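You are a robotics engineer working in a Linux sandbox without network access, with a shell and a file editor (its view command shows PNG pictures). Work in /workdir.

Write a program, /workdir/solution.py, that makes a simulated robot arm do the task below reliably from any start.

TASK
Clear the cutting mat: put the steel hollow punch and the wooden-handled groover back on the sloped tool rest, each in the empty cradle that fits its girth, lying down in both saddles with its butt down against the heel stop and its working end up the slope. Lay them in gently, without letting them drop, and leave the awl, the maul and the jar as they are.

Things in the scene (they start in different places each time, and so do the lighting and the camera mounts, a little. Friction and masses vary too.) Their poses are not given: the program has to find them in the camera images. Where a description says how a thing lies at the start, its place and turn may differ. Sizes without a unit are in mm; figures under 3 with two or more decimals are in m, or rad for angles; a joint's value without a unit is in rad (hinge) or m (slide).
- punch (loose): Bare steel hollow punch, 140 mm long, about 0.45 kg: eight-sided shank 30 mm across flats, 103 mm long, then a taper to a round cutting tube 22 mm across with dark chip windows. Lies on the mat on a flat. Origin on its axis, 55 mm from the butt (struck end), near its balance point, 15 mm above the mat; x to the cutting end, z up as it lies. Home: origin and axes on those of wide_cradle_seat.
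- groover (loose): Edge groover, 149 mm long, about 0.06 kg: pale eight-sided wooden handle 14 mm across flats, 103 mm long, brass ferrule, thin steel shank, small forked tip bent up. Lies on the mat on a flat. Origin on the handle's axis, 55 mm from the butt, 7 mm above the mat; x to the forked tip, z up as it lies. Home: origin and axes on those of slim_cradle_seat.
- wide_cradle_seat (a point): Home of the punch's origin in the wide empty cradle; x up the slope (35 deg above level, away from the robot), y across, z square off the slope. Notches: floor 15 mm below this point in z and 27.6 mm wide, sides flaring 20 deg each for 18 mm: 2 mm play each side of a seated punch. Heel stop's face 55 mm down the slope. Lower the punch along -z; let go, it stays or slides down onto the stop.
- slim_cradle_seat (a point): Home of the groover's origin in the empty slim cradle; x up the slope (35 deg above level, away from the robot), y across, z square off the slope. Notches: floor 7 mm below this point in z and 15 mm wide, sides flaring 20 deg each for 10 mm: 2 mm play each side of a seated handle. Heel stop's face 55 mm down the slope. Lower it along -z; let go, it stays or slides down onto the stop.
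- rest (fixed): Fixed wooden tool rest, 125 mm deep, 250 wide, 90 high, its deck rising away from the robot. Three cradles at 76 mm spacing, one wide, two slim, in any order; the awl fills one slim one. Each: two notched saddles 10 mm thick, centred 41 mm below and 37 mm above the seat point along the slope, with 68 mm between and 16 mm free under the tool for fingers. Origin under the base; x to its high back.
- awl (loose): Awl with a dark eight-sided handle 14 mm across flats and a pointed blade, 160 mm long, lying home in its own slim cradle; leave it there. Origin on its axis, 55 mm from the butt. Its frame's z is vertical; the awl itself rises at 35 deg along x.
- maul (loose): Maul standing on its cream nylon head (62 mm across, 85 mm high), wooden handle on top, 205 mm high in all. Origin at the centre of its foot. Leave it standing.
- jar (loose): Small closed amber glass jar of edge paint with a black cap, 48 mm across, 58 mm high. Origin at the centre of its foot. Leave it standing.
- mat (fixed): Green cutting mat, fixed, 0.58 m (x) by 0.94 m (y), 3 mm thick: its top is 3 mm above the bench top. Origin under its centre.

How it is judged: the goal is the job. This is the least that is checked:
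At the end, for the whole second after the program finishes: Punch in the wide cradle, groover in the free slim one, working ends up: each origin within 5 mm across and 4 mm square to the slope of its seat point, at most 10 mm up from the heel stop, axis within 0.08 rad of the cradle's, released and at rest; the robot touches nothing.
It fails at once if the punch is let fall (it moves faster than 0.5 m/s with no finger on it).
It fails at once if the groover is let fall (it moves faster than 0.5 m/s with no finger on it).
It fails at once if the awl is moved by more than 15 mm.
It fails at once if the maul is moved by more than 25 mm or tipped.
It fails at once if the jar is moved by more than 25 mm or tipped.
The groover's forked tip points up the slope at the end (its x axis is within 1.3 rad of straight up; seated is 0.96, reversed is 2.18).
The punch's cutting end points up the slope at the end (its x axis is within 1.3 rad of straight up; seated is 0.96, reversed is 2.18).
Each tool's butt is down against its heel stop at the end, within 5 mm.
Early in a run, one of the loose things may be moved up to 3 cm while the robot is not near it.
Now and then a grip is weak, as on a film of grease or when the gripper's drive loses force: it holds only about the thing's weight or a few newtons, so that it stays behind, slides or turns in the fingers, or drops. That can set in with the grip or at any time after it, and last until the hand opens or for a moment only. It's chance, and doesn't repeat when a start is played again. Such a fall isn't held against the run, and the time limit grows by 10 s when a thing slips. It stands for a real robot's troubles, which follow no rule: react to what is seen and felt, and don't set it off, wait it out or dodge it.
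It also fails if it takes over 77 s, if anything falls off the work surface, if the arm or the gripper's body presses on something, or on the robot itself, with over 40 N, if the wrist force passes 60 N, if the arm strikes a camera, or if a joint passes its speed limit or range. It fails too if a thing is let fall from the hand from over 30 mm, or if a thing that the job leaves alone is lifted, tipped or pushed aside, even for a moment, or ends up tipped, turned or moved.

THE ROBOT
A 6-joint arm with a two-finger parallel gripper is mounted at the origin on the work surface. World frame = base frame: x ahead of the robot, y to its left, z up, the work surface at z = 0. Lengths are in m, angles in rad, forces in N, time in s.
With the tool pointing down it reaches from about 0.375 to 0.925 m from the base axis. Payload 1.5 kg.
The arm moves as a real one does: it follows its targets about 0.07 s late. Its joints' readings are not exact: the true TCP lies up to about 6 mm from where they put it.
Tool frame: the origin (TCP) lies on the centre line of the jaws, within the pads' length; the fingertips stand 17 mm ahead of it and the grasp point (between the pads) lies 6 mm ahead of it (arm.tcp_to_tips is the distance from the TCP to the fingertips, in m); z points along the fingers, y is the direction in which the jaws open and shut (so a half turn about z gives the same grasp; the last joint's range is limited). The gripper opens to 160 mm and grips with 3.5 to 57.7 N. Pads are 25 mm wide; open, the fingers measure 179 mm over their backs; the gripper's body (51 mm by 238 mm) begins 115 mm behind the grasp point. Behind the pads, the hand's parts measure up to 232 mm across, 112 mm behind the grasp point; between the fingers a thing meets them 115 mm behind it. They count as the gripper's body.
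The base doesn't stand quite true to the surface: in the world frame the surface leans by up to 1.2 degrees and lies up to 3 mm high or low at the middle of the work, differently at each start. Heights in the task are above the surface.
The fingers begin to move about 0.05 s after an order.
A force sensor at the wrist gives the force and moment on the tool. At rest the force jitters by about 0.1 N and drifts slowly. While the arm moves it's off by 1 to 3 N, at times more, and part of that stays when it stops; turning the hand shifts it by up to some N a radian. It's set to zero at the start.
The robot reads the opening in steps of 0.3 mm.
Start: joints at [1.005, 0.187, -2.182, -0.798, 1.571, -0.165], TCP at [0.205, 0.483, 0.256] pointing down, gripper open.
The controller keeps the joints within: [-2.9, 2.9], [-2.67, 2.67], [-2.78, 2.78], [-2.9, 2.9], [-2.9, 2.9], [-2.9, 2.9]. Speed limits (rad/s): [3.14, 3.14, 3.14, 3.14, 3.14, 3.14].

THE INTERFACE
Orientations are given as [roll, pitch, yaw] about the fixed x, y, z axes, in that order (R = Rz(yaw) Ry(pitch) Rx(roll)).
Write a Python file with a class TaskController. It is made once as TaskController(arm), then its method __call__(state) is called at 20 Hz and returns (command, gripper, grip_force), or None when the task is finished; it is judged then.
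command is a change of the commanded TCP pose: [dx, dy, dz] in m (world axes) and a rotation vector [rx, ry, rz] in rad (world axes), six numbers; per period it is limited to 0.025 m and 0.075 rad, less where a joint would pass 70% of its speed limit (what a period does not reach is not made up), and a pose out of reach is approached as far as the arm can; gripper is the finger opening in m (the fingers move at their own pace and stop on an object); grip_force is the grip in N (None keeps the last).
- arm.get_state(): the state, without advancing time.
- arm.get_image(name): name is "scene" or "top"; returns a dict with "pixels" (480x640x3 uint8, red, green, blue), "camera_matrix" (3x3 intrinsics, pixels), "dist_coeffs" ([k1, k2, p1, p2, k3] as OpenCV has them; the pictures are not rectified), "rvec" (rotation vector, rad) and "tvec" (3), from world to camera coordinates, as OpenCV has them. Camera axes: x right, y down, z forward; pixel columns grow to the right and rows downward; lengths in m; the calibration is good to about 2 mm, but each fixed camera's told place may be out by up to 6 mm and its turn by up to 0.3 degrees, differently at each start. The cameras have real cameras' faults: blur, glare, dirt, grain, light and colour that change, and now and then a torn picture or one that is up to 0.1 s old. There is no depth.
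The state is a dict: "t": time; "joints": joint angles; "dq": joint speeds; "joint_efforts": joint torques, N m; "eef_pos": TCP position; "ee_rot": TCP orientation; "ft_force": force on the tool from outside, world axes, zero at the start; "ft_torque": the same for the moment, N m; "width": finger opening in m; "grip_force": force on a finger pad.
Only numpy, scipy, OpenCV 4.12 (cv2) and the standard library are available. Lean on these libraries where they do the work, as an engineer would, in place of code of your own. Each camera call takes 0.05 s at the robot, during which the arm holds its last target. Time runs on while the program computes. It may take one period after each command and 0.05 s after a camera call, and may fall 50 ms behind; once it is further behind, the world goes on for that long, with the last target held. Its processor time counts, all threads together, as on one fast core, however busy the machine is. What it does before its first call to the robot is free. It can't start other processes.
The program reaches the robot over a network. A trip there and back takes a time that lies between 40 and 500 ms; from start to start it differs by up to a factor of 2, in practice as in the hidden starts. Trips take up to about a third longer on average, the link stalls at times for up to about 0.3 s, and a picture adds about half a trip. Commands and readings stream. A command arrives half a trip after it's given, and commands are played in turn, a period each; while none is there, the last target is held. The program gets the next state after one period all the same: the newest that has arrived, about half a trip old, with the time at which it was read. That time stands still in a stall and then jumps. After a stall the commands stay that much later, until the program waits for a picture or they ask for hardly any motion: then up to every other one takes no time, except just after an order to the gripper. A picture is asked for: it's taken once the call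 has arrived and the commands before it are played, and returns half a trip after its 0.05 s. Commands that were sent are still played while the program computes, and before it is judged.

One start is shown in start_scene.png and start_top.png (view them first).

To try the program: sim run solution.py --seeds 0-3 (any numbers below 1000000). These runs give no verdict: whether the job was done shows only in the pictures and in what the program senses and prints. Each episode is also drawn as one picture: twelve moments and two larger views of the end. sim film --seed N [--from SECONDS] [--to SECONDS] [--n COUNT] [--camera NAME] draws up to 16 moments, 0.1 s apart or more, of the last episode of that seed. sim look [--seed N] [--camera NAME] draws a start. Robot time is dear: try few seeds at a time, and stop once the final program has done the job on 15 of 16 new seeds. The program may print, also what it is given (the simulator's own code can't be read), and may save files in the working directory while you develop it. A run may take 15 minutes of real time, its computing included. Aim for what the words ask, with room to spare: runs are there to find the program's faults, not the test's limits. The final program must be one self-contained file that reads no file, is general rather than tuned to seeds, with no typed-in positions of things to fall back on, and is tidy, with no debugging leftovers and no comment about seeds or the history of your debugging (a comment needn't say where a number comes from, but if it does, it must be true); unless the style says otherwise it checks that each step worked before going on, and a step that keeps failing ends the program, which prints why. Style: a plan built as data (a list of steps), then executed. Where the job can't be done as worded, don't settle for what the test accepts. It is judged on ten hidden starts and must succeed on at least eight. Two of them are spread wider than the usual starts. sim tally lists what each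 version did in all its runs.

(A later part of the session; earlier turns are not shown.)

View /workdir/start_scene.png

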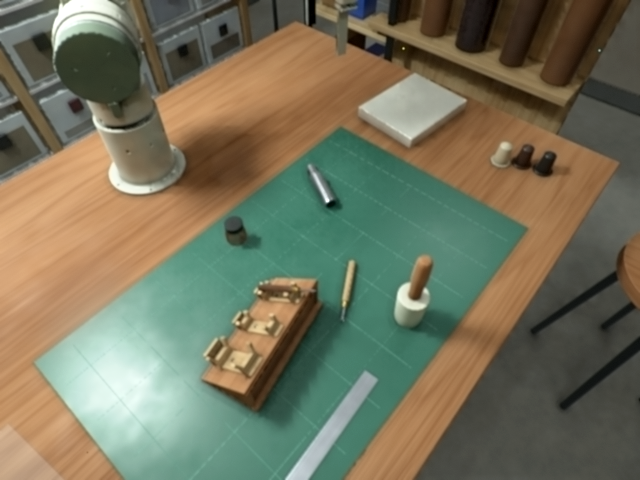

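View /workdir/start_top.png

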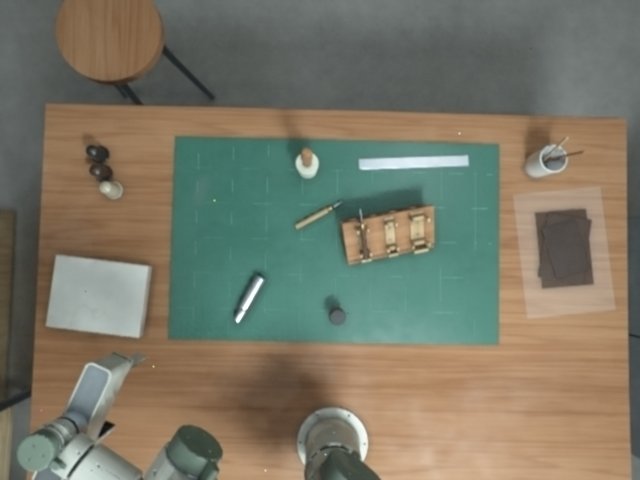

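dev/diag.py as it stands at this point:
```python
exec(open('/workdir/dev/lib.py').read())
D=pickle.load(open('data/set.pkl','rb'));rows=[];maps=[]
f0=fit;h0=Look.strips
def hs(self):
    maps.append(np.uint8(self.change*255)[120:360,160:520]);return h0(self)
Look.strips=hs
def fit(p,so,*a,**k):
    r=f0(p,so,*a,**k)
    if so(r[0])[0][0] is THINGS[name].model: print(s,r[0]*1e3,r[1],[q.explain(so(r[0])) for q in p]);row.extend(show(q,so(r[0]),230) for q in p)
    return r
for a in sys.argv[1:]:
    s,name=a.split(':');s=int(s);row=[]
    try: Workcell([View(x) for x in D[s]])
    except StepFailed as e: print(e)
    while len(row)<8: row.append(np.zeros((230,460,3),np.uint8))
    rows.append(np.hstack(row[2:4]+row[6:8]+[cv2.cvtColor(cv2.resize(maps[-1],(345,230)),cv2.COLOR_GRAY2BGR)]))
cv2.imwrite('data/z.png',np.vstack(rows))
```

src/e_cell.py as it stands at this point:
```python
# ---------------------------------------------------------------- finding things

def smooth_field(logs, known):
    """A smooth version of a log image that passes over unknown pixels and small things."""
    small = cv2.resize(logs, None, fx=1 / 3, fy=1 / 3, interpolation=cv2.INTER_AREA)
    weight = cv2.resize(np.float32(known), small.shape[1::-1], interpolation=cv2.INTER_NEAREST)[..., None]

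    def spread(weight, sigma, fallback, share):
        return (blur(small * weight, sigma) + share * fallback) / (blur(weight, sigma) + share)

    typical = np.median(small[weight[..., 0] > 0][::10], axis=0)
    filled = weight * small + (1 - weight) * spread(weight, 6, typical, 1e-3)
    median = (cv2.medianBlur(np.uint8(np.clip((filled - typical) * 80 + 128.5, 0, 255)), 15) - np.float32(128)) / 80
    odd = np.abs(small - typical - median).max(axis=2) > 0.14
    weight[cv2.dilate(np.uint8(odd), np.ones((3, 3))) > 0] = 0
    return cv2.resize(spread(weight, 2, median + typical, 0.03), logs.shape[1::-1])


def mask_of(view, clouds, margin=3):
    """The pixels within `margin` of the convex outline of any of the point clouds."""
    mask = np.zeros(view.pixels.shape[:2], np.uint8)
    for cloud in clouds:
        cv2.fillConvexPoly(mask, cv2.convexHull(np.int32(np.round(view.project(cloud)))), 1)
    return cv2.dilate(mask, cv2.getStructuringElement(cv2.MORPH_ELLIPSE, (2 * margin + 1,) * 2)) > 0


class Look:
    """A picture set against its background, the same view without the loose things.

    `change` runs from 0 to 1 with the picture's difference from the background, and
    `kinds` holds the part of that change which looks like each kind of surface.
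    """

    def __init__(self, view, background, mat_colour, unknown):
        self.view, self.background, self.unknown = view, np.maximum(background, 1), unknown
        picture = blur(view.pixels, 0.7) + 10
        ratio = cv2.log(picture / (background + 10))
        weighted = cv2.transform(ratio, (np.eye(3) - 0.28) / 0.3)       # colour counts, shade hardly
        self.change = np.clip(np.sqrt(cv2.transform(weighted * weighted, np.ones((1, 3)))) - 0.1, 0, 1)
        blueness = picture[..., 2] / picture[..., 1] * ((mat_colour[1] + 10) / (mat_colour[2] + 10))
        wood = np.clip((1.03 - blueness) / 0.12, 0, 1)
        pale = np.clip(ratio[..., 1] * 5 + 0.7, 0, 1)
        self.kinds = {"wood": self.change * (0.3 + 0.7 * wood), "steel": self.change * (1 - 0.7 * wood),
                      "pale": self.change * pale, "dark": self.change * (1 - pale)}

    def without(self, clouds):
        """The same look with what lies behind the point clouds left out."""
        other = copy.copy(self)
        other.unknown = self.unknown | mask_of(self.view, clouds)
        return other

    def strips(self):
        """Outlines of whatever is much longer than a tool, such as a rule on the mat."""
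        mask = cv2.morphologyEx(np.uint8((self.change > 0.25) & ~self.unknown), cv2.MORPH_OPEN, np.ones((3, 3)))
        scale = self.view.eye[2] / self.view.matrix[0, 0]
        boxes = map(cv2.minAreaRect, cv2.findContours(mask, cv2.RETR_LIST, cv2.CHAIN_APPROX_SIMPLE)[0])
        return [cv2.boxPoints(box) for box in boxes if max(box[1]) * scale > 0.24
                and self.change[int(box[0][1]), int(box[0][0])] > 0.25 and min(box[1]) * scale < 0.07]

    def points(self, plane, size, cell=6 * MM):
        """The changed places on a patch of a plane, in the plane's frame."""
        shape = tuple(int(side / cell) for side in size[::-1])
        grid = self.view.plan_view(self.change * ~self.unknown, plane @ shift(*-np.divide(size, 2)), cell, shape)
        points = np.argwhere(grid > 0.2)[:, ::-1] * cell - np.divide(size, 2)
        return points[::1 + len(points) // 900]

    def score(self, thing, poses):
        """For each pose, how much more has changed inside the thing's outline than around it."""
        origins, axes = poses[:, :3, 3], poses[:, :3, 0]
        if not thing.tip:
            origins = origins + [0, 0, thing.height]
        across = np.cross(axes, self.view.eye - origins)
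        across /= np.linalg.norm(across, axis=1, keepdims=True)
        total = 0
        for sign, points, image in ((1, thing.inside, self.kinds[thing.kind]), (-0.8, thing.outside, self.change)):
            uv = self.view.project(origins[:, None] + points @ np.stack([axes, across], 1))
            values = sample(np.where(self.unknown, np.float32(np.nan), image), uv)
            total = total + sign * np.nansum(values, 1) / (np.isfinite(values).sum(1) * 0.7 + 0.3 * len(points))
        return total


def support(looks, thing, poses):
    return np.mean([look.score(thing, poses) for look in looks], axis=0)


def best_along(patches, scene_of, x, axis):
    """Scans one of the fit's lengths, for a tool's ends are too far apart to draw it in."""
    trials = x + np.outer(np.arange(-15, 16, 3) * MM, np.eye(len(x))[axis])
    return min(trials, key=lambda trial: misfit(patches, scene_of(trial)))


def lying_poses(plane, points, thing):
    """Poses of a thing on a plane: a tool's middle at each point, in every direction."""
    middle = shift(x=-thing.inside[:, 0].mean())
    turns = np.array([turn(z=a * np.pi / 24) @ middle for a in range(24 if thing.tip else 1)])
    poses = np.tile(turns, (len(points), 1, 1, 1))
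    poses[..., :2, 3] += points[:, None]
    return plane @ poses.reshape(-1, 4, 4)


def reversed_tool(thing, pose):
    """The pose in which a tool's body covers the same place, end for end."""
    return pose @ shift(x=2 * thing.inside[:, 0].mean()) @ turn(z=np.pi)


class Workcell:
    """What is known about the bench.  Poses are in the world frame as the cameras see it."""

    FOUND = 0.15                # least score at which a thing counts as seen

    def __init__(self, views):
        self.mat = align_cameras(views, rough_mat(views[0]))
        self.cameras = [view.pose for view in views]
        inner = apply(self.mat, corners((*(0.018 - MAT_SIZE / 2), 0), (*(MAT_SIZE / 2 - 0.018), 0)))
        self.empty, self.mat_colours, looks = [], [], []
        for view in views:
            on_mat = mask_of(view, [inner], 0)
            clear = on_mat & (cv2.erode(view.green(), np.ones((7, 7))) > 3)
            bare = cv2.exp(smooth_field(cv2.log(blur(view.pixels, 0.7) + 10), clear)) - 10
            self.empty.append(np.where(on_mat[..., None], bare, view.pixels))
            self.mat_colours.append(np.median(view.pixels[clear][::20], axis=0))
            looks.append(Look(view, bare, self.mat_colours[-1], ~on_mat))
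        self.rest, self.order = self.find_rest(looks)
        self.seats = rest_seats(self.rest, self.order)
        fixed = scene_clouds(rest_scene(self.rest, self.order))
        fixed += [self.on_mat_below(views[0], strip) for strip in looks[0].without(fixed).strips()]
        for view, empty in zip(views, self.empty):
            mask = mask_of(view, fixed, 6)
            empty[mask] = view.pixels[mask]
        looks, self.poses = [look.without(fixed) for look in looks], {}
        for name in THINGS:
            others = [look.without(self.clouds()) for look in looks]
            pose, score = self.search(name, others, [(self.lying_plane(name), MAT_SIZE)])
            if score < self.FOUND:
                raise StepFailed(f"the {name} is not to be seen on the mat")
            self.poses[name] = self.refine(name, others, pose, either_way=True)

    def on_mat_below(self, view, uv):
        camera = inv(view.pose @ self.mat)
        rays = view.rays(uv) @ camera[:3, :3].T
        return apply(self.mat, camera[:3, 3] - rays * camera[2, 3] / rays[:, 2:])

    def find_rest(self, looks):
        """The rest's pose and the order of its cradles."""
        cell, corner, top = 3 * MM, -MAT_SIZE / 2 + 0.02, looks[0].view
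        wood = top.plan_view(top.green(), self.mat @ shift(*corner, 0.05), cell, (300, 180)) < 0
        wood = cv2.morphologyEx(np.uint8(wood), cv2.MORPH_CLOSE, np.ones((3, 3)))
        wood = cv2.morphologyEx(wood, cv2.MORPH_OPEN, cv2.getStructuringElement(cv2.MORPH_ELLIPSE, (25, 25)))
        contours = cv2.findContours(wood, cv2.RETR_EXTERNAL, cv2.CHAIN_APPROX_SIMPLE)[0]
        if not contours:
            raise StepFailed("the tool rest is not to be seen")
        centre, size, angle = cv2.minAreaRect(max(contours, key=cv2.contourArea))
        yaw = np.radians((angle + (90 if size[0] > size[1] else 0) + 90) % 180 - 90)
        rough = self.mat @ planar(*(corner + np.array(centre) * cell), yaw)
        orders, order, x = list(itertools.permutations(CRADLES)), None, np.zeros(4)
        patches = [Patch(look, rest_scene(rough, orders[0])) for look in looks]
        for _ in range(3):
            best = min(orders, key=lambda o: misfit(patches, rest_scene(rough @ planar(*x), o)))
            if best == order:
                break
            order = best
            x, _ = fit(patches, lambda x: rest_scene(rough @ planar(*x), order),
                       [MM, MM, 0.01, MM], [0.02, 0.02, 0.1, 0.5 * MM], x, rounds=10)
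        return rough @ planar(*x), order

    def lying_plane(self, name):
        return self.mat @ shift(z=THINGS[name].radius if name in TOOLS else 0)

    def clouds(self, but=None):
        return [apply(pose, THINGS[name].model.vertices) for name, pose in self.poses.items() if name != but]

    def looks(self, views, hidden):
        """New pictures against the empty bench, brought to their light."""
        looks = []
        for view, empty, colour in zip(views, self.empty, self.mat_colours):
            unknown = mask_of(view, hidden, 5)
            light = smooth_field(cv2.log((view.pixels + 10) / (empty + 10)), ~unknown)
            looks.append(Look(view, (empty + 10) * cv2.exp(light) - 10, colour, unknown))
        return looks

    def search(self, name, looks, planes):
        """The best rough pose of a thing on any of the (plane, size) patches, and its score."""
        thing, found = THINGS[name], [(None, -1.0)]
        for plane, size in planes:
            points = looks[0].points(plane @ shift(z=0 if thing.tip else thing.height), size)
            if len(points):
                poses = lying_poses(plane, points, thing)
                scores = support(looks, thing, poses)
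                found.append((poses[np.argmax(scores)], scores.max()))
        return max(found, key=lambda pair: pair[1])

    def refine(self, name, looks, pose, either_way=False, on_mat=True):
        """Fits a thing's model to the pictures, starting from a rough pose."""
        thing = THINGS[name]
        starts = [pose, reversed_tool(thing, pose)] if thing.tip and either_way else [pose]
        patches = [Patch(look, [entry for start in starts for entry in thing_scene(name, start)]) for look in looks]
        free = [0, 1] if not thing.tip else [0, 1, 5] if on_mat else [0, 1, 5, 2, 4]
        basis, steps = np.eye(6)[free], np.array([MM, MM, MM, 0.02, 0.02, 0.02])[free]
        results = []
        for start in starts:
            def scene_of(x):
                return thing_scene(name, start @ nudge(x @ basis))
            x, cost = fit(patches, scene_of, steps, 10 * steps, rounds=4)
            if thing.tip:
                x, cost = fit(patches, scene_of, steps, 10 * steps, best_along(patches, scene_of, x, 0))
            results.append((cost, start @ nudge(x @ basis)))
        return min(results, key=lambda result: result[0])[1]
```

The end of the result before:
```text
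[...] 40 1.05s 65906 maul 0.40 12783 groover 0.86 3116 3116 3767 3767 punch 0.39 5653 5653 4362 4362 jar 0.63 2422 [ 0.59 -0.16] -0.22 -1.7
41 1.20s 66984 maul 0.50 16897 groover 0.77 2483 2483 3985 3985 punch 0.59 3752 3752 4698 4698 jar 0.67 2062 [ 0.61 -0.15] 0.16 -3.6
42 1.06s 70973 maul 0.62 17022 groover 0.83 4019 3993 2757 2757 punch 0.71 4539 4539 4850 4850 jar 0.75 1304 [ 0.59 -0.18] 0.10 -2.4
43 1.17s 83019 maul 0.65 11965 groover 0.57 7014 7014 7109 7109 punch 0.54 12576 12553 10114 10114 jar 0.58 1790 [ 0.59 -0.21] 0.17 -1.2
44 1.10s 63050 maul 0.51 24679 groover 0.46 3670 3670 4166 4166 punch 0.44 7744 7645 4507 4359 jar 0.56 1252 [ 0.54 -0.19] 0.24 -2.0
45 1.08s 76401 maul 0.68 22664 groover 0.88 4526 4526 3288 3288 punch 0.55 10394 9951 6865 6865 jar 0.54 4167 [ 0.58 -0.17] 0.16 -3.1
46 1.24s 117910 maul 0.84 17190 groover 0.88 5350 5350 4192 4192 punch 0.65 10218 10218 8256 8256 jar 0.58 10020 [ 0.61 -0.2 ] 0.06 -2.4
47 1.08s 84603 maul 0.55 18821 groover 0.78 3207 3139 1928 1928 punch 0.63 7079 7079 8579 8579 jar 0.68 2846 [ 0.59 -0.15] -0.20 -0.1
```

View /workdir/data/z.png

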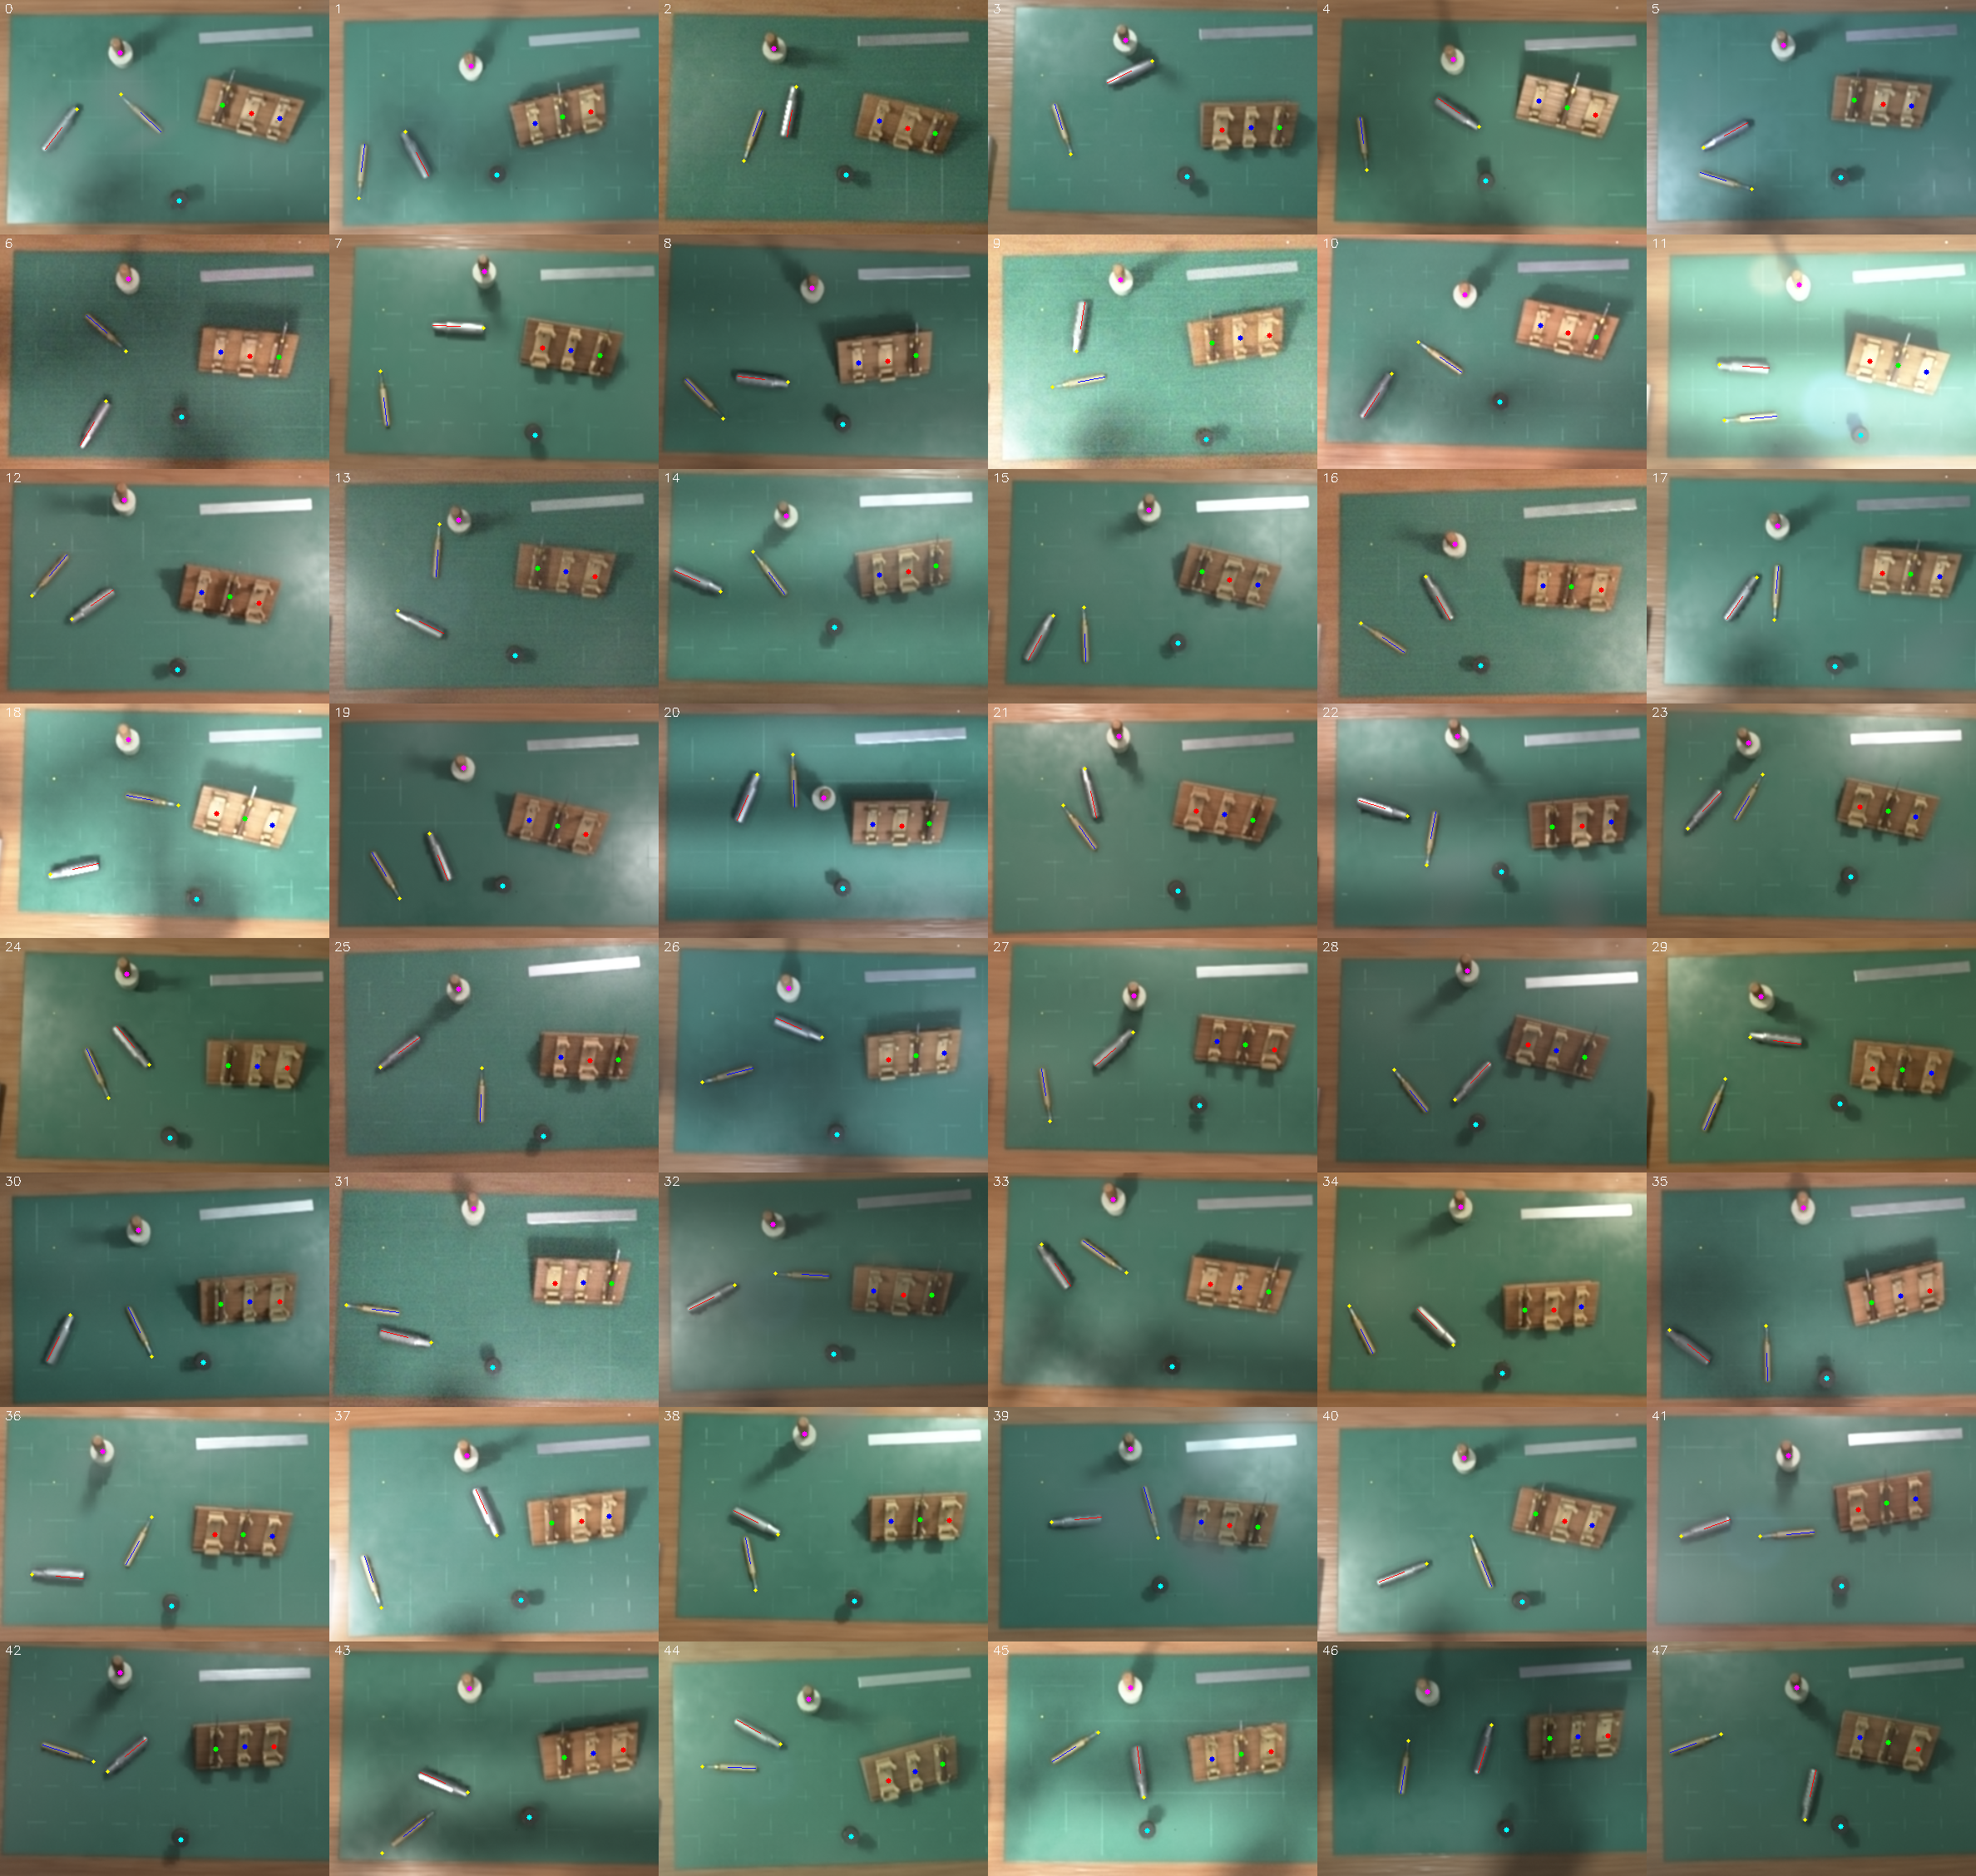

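```bash
cd /workdir; sed -i 's/np.ones((7, 7))) > 3)/np.ones((7, 7))) > -6)/' src/e_cell.py; export OPENBLAS_NUM_THREADS=1; python3 dev/diag.py 3:punch 6:punch 43:groover 14:punch 42:punch 9:groover 17:groover 7:punch
```

View /workdir/data/z.png

```text
3 [ 0.92 -0.38 31.56] 10233.824969566504 [3978.467742919922, 6255.079284667969]
3 [ 3.06 -0.35 36.69] 9973.135926828227 [3803.0093994140625, 6169.1007080078125]
3 [ 2.18 -1.36 47.54] 12277.934525908955 [3954.933319091797, 8322.020812988281]
3 [16.14 -1.18 47.48] 12016.763518450301 [4492.23583984375, 7503.1226806640625]
6 [-0.09 -2.62 -3.35] 8111.27839696213 [4177.142883300781, 3933.582275390625]
6 [ 0.04 -2.85 -9.09] 7932.581027357282 [4046.605010986328, 3885.307373046875]
6 [ -0.88   2.98 -10.28] 8671.927226674812 [4783.126403808594, 3888.009246826172]
6 [ -0.88   2.98 -10.28] 8671.927226674812 [4783.126403808594, 3888.009246826172]
43 [ 5.42  1.43 34.38] 7395.381534155162 [5106.116989135742, 2286.513702392578]
43 [ 5.49  1.51 34.01] 7381.822179526884 [5094.123336791992, 2284.8724365234375]
43 [-6.82 -1.37 24.19] 7478.76096835908 [5231.981719970703, 2242.7957458496094]
43 [-6.82 -1.37 24.19] 7478.76096835908 [5231.981719970703, 2242.7957458496094]
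14 [-2.73  4.29  3.05] 7271.236395921368 [2379.5833129882812, 4889.583984375]
14 [-2.73  4.29  3.05] 7271.236395921368 [2379.5833129882812, 4889.583984375]
14 [ 1.73  0.16 -7.63] 7136.496645934236 [2413.4571685791016, 4722.7877197265625]
14 [ 1.73  0.16 -7.63] 7136.496645934236 [2413.4571685791016, 4722.7877197265625]
42 [ -2.5   -1.74 -56.  ] 4480.34354620839 [1569.0957565307617, 2909.8779907226562]
42 [ -2.5   -1.74 -56.  ] 4480.34354620839 [1569.0957565307617, 2909.8779907226562]
42 [  2.52   3.03 -37.65] 4857.537645401885 [2137.7194213867188, 2718.2952575683594]
42 [  2.52   3.03 -37.65] 4857.537645401885 [2137.7194213867188, 2718.2952575683594]
9 [-0.57 -0.28 45.76] 2449.9459982018807 [606.0038452148438, 1843.4912719726562]
9 [-0.57 -0.28 45.76] 2449.9459982018807 [606.0038452148438, 1843.4912719726562]
9 [-0.11  0.04 25.69] 2728.1692801932236 [746.3742065429688, 1981.6620178222656]
9 [-0.11  0.04 25.69] 2728.1692801932236 [746.3742065429688, 1981.6620178222656]
17 [  0.24   0.01 -52.68] 7075.512260032172 [1225.0729675292969, 5849.879638671875]
17 [  0.24   0.01 -52.68] 7075.512260032172 [1225.0729675292969, 5849.879638671875]
17 [ -1.33   0.66 -52.33] 6529.3610670358285 [833.7398529052734, 5694.895904541016]
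17 [ -1.33   0.66 -52.33] 6529.3610670358285 [833.7398529052734, 5694.895904541016]
7 [  5.13   0.59 -16.66] 13315.25663501161 [4810.539169311523, 8502.530258178711]
7 [  5.13   0.59 -16.66] 13315.25663501161 [4810.539169311523, 8502.530258178711]
7 [ -6.49   2.24 -17.32] 12522.841731489169 [3472.4837341308594, 9046.528076171875]
7 [ -6.62   2.64 -17.86] 12246.026321181058 [3398.5430755615234, 8843.358154296875]
```

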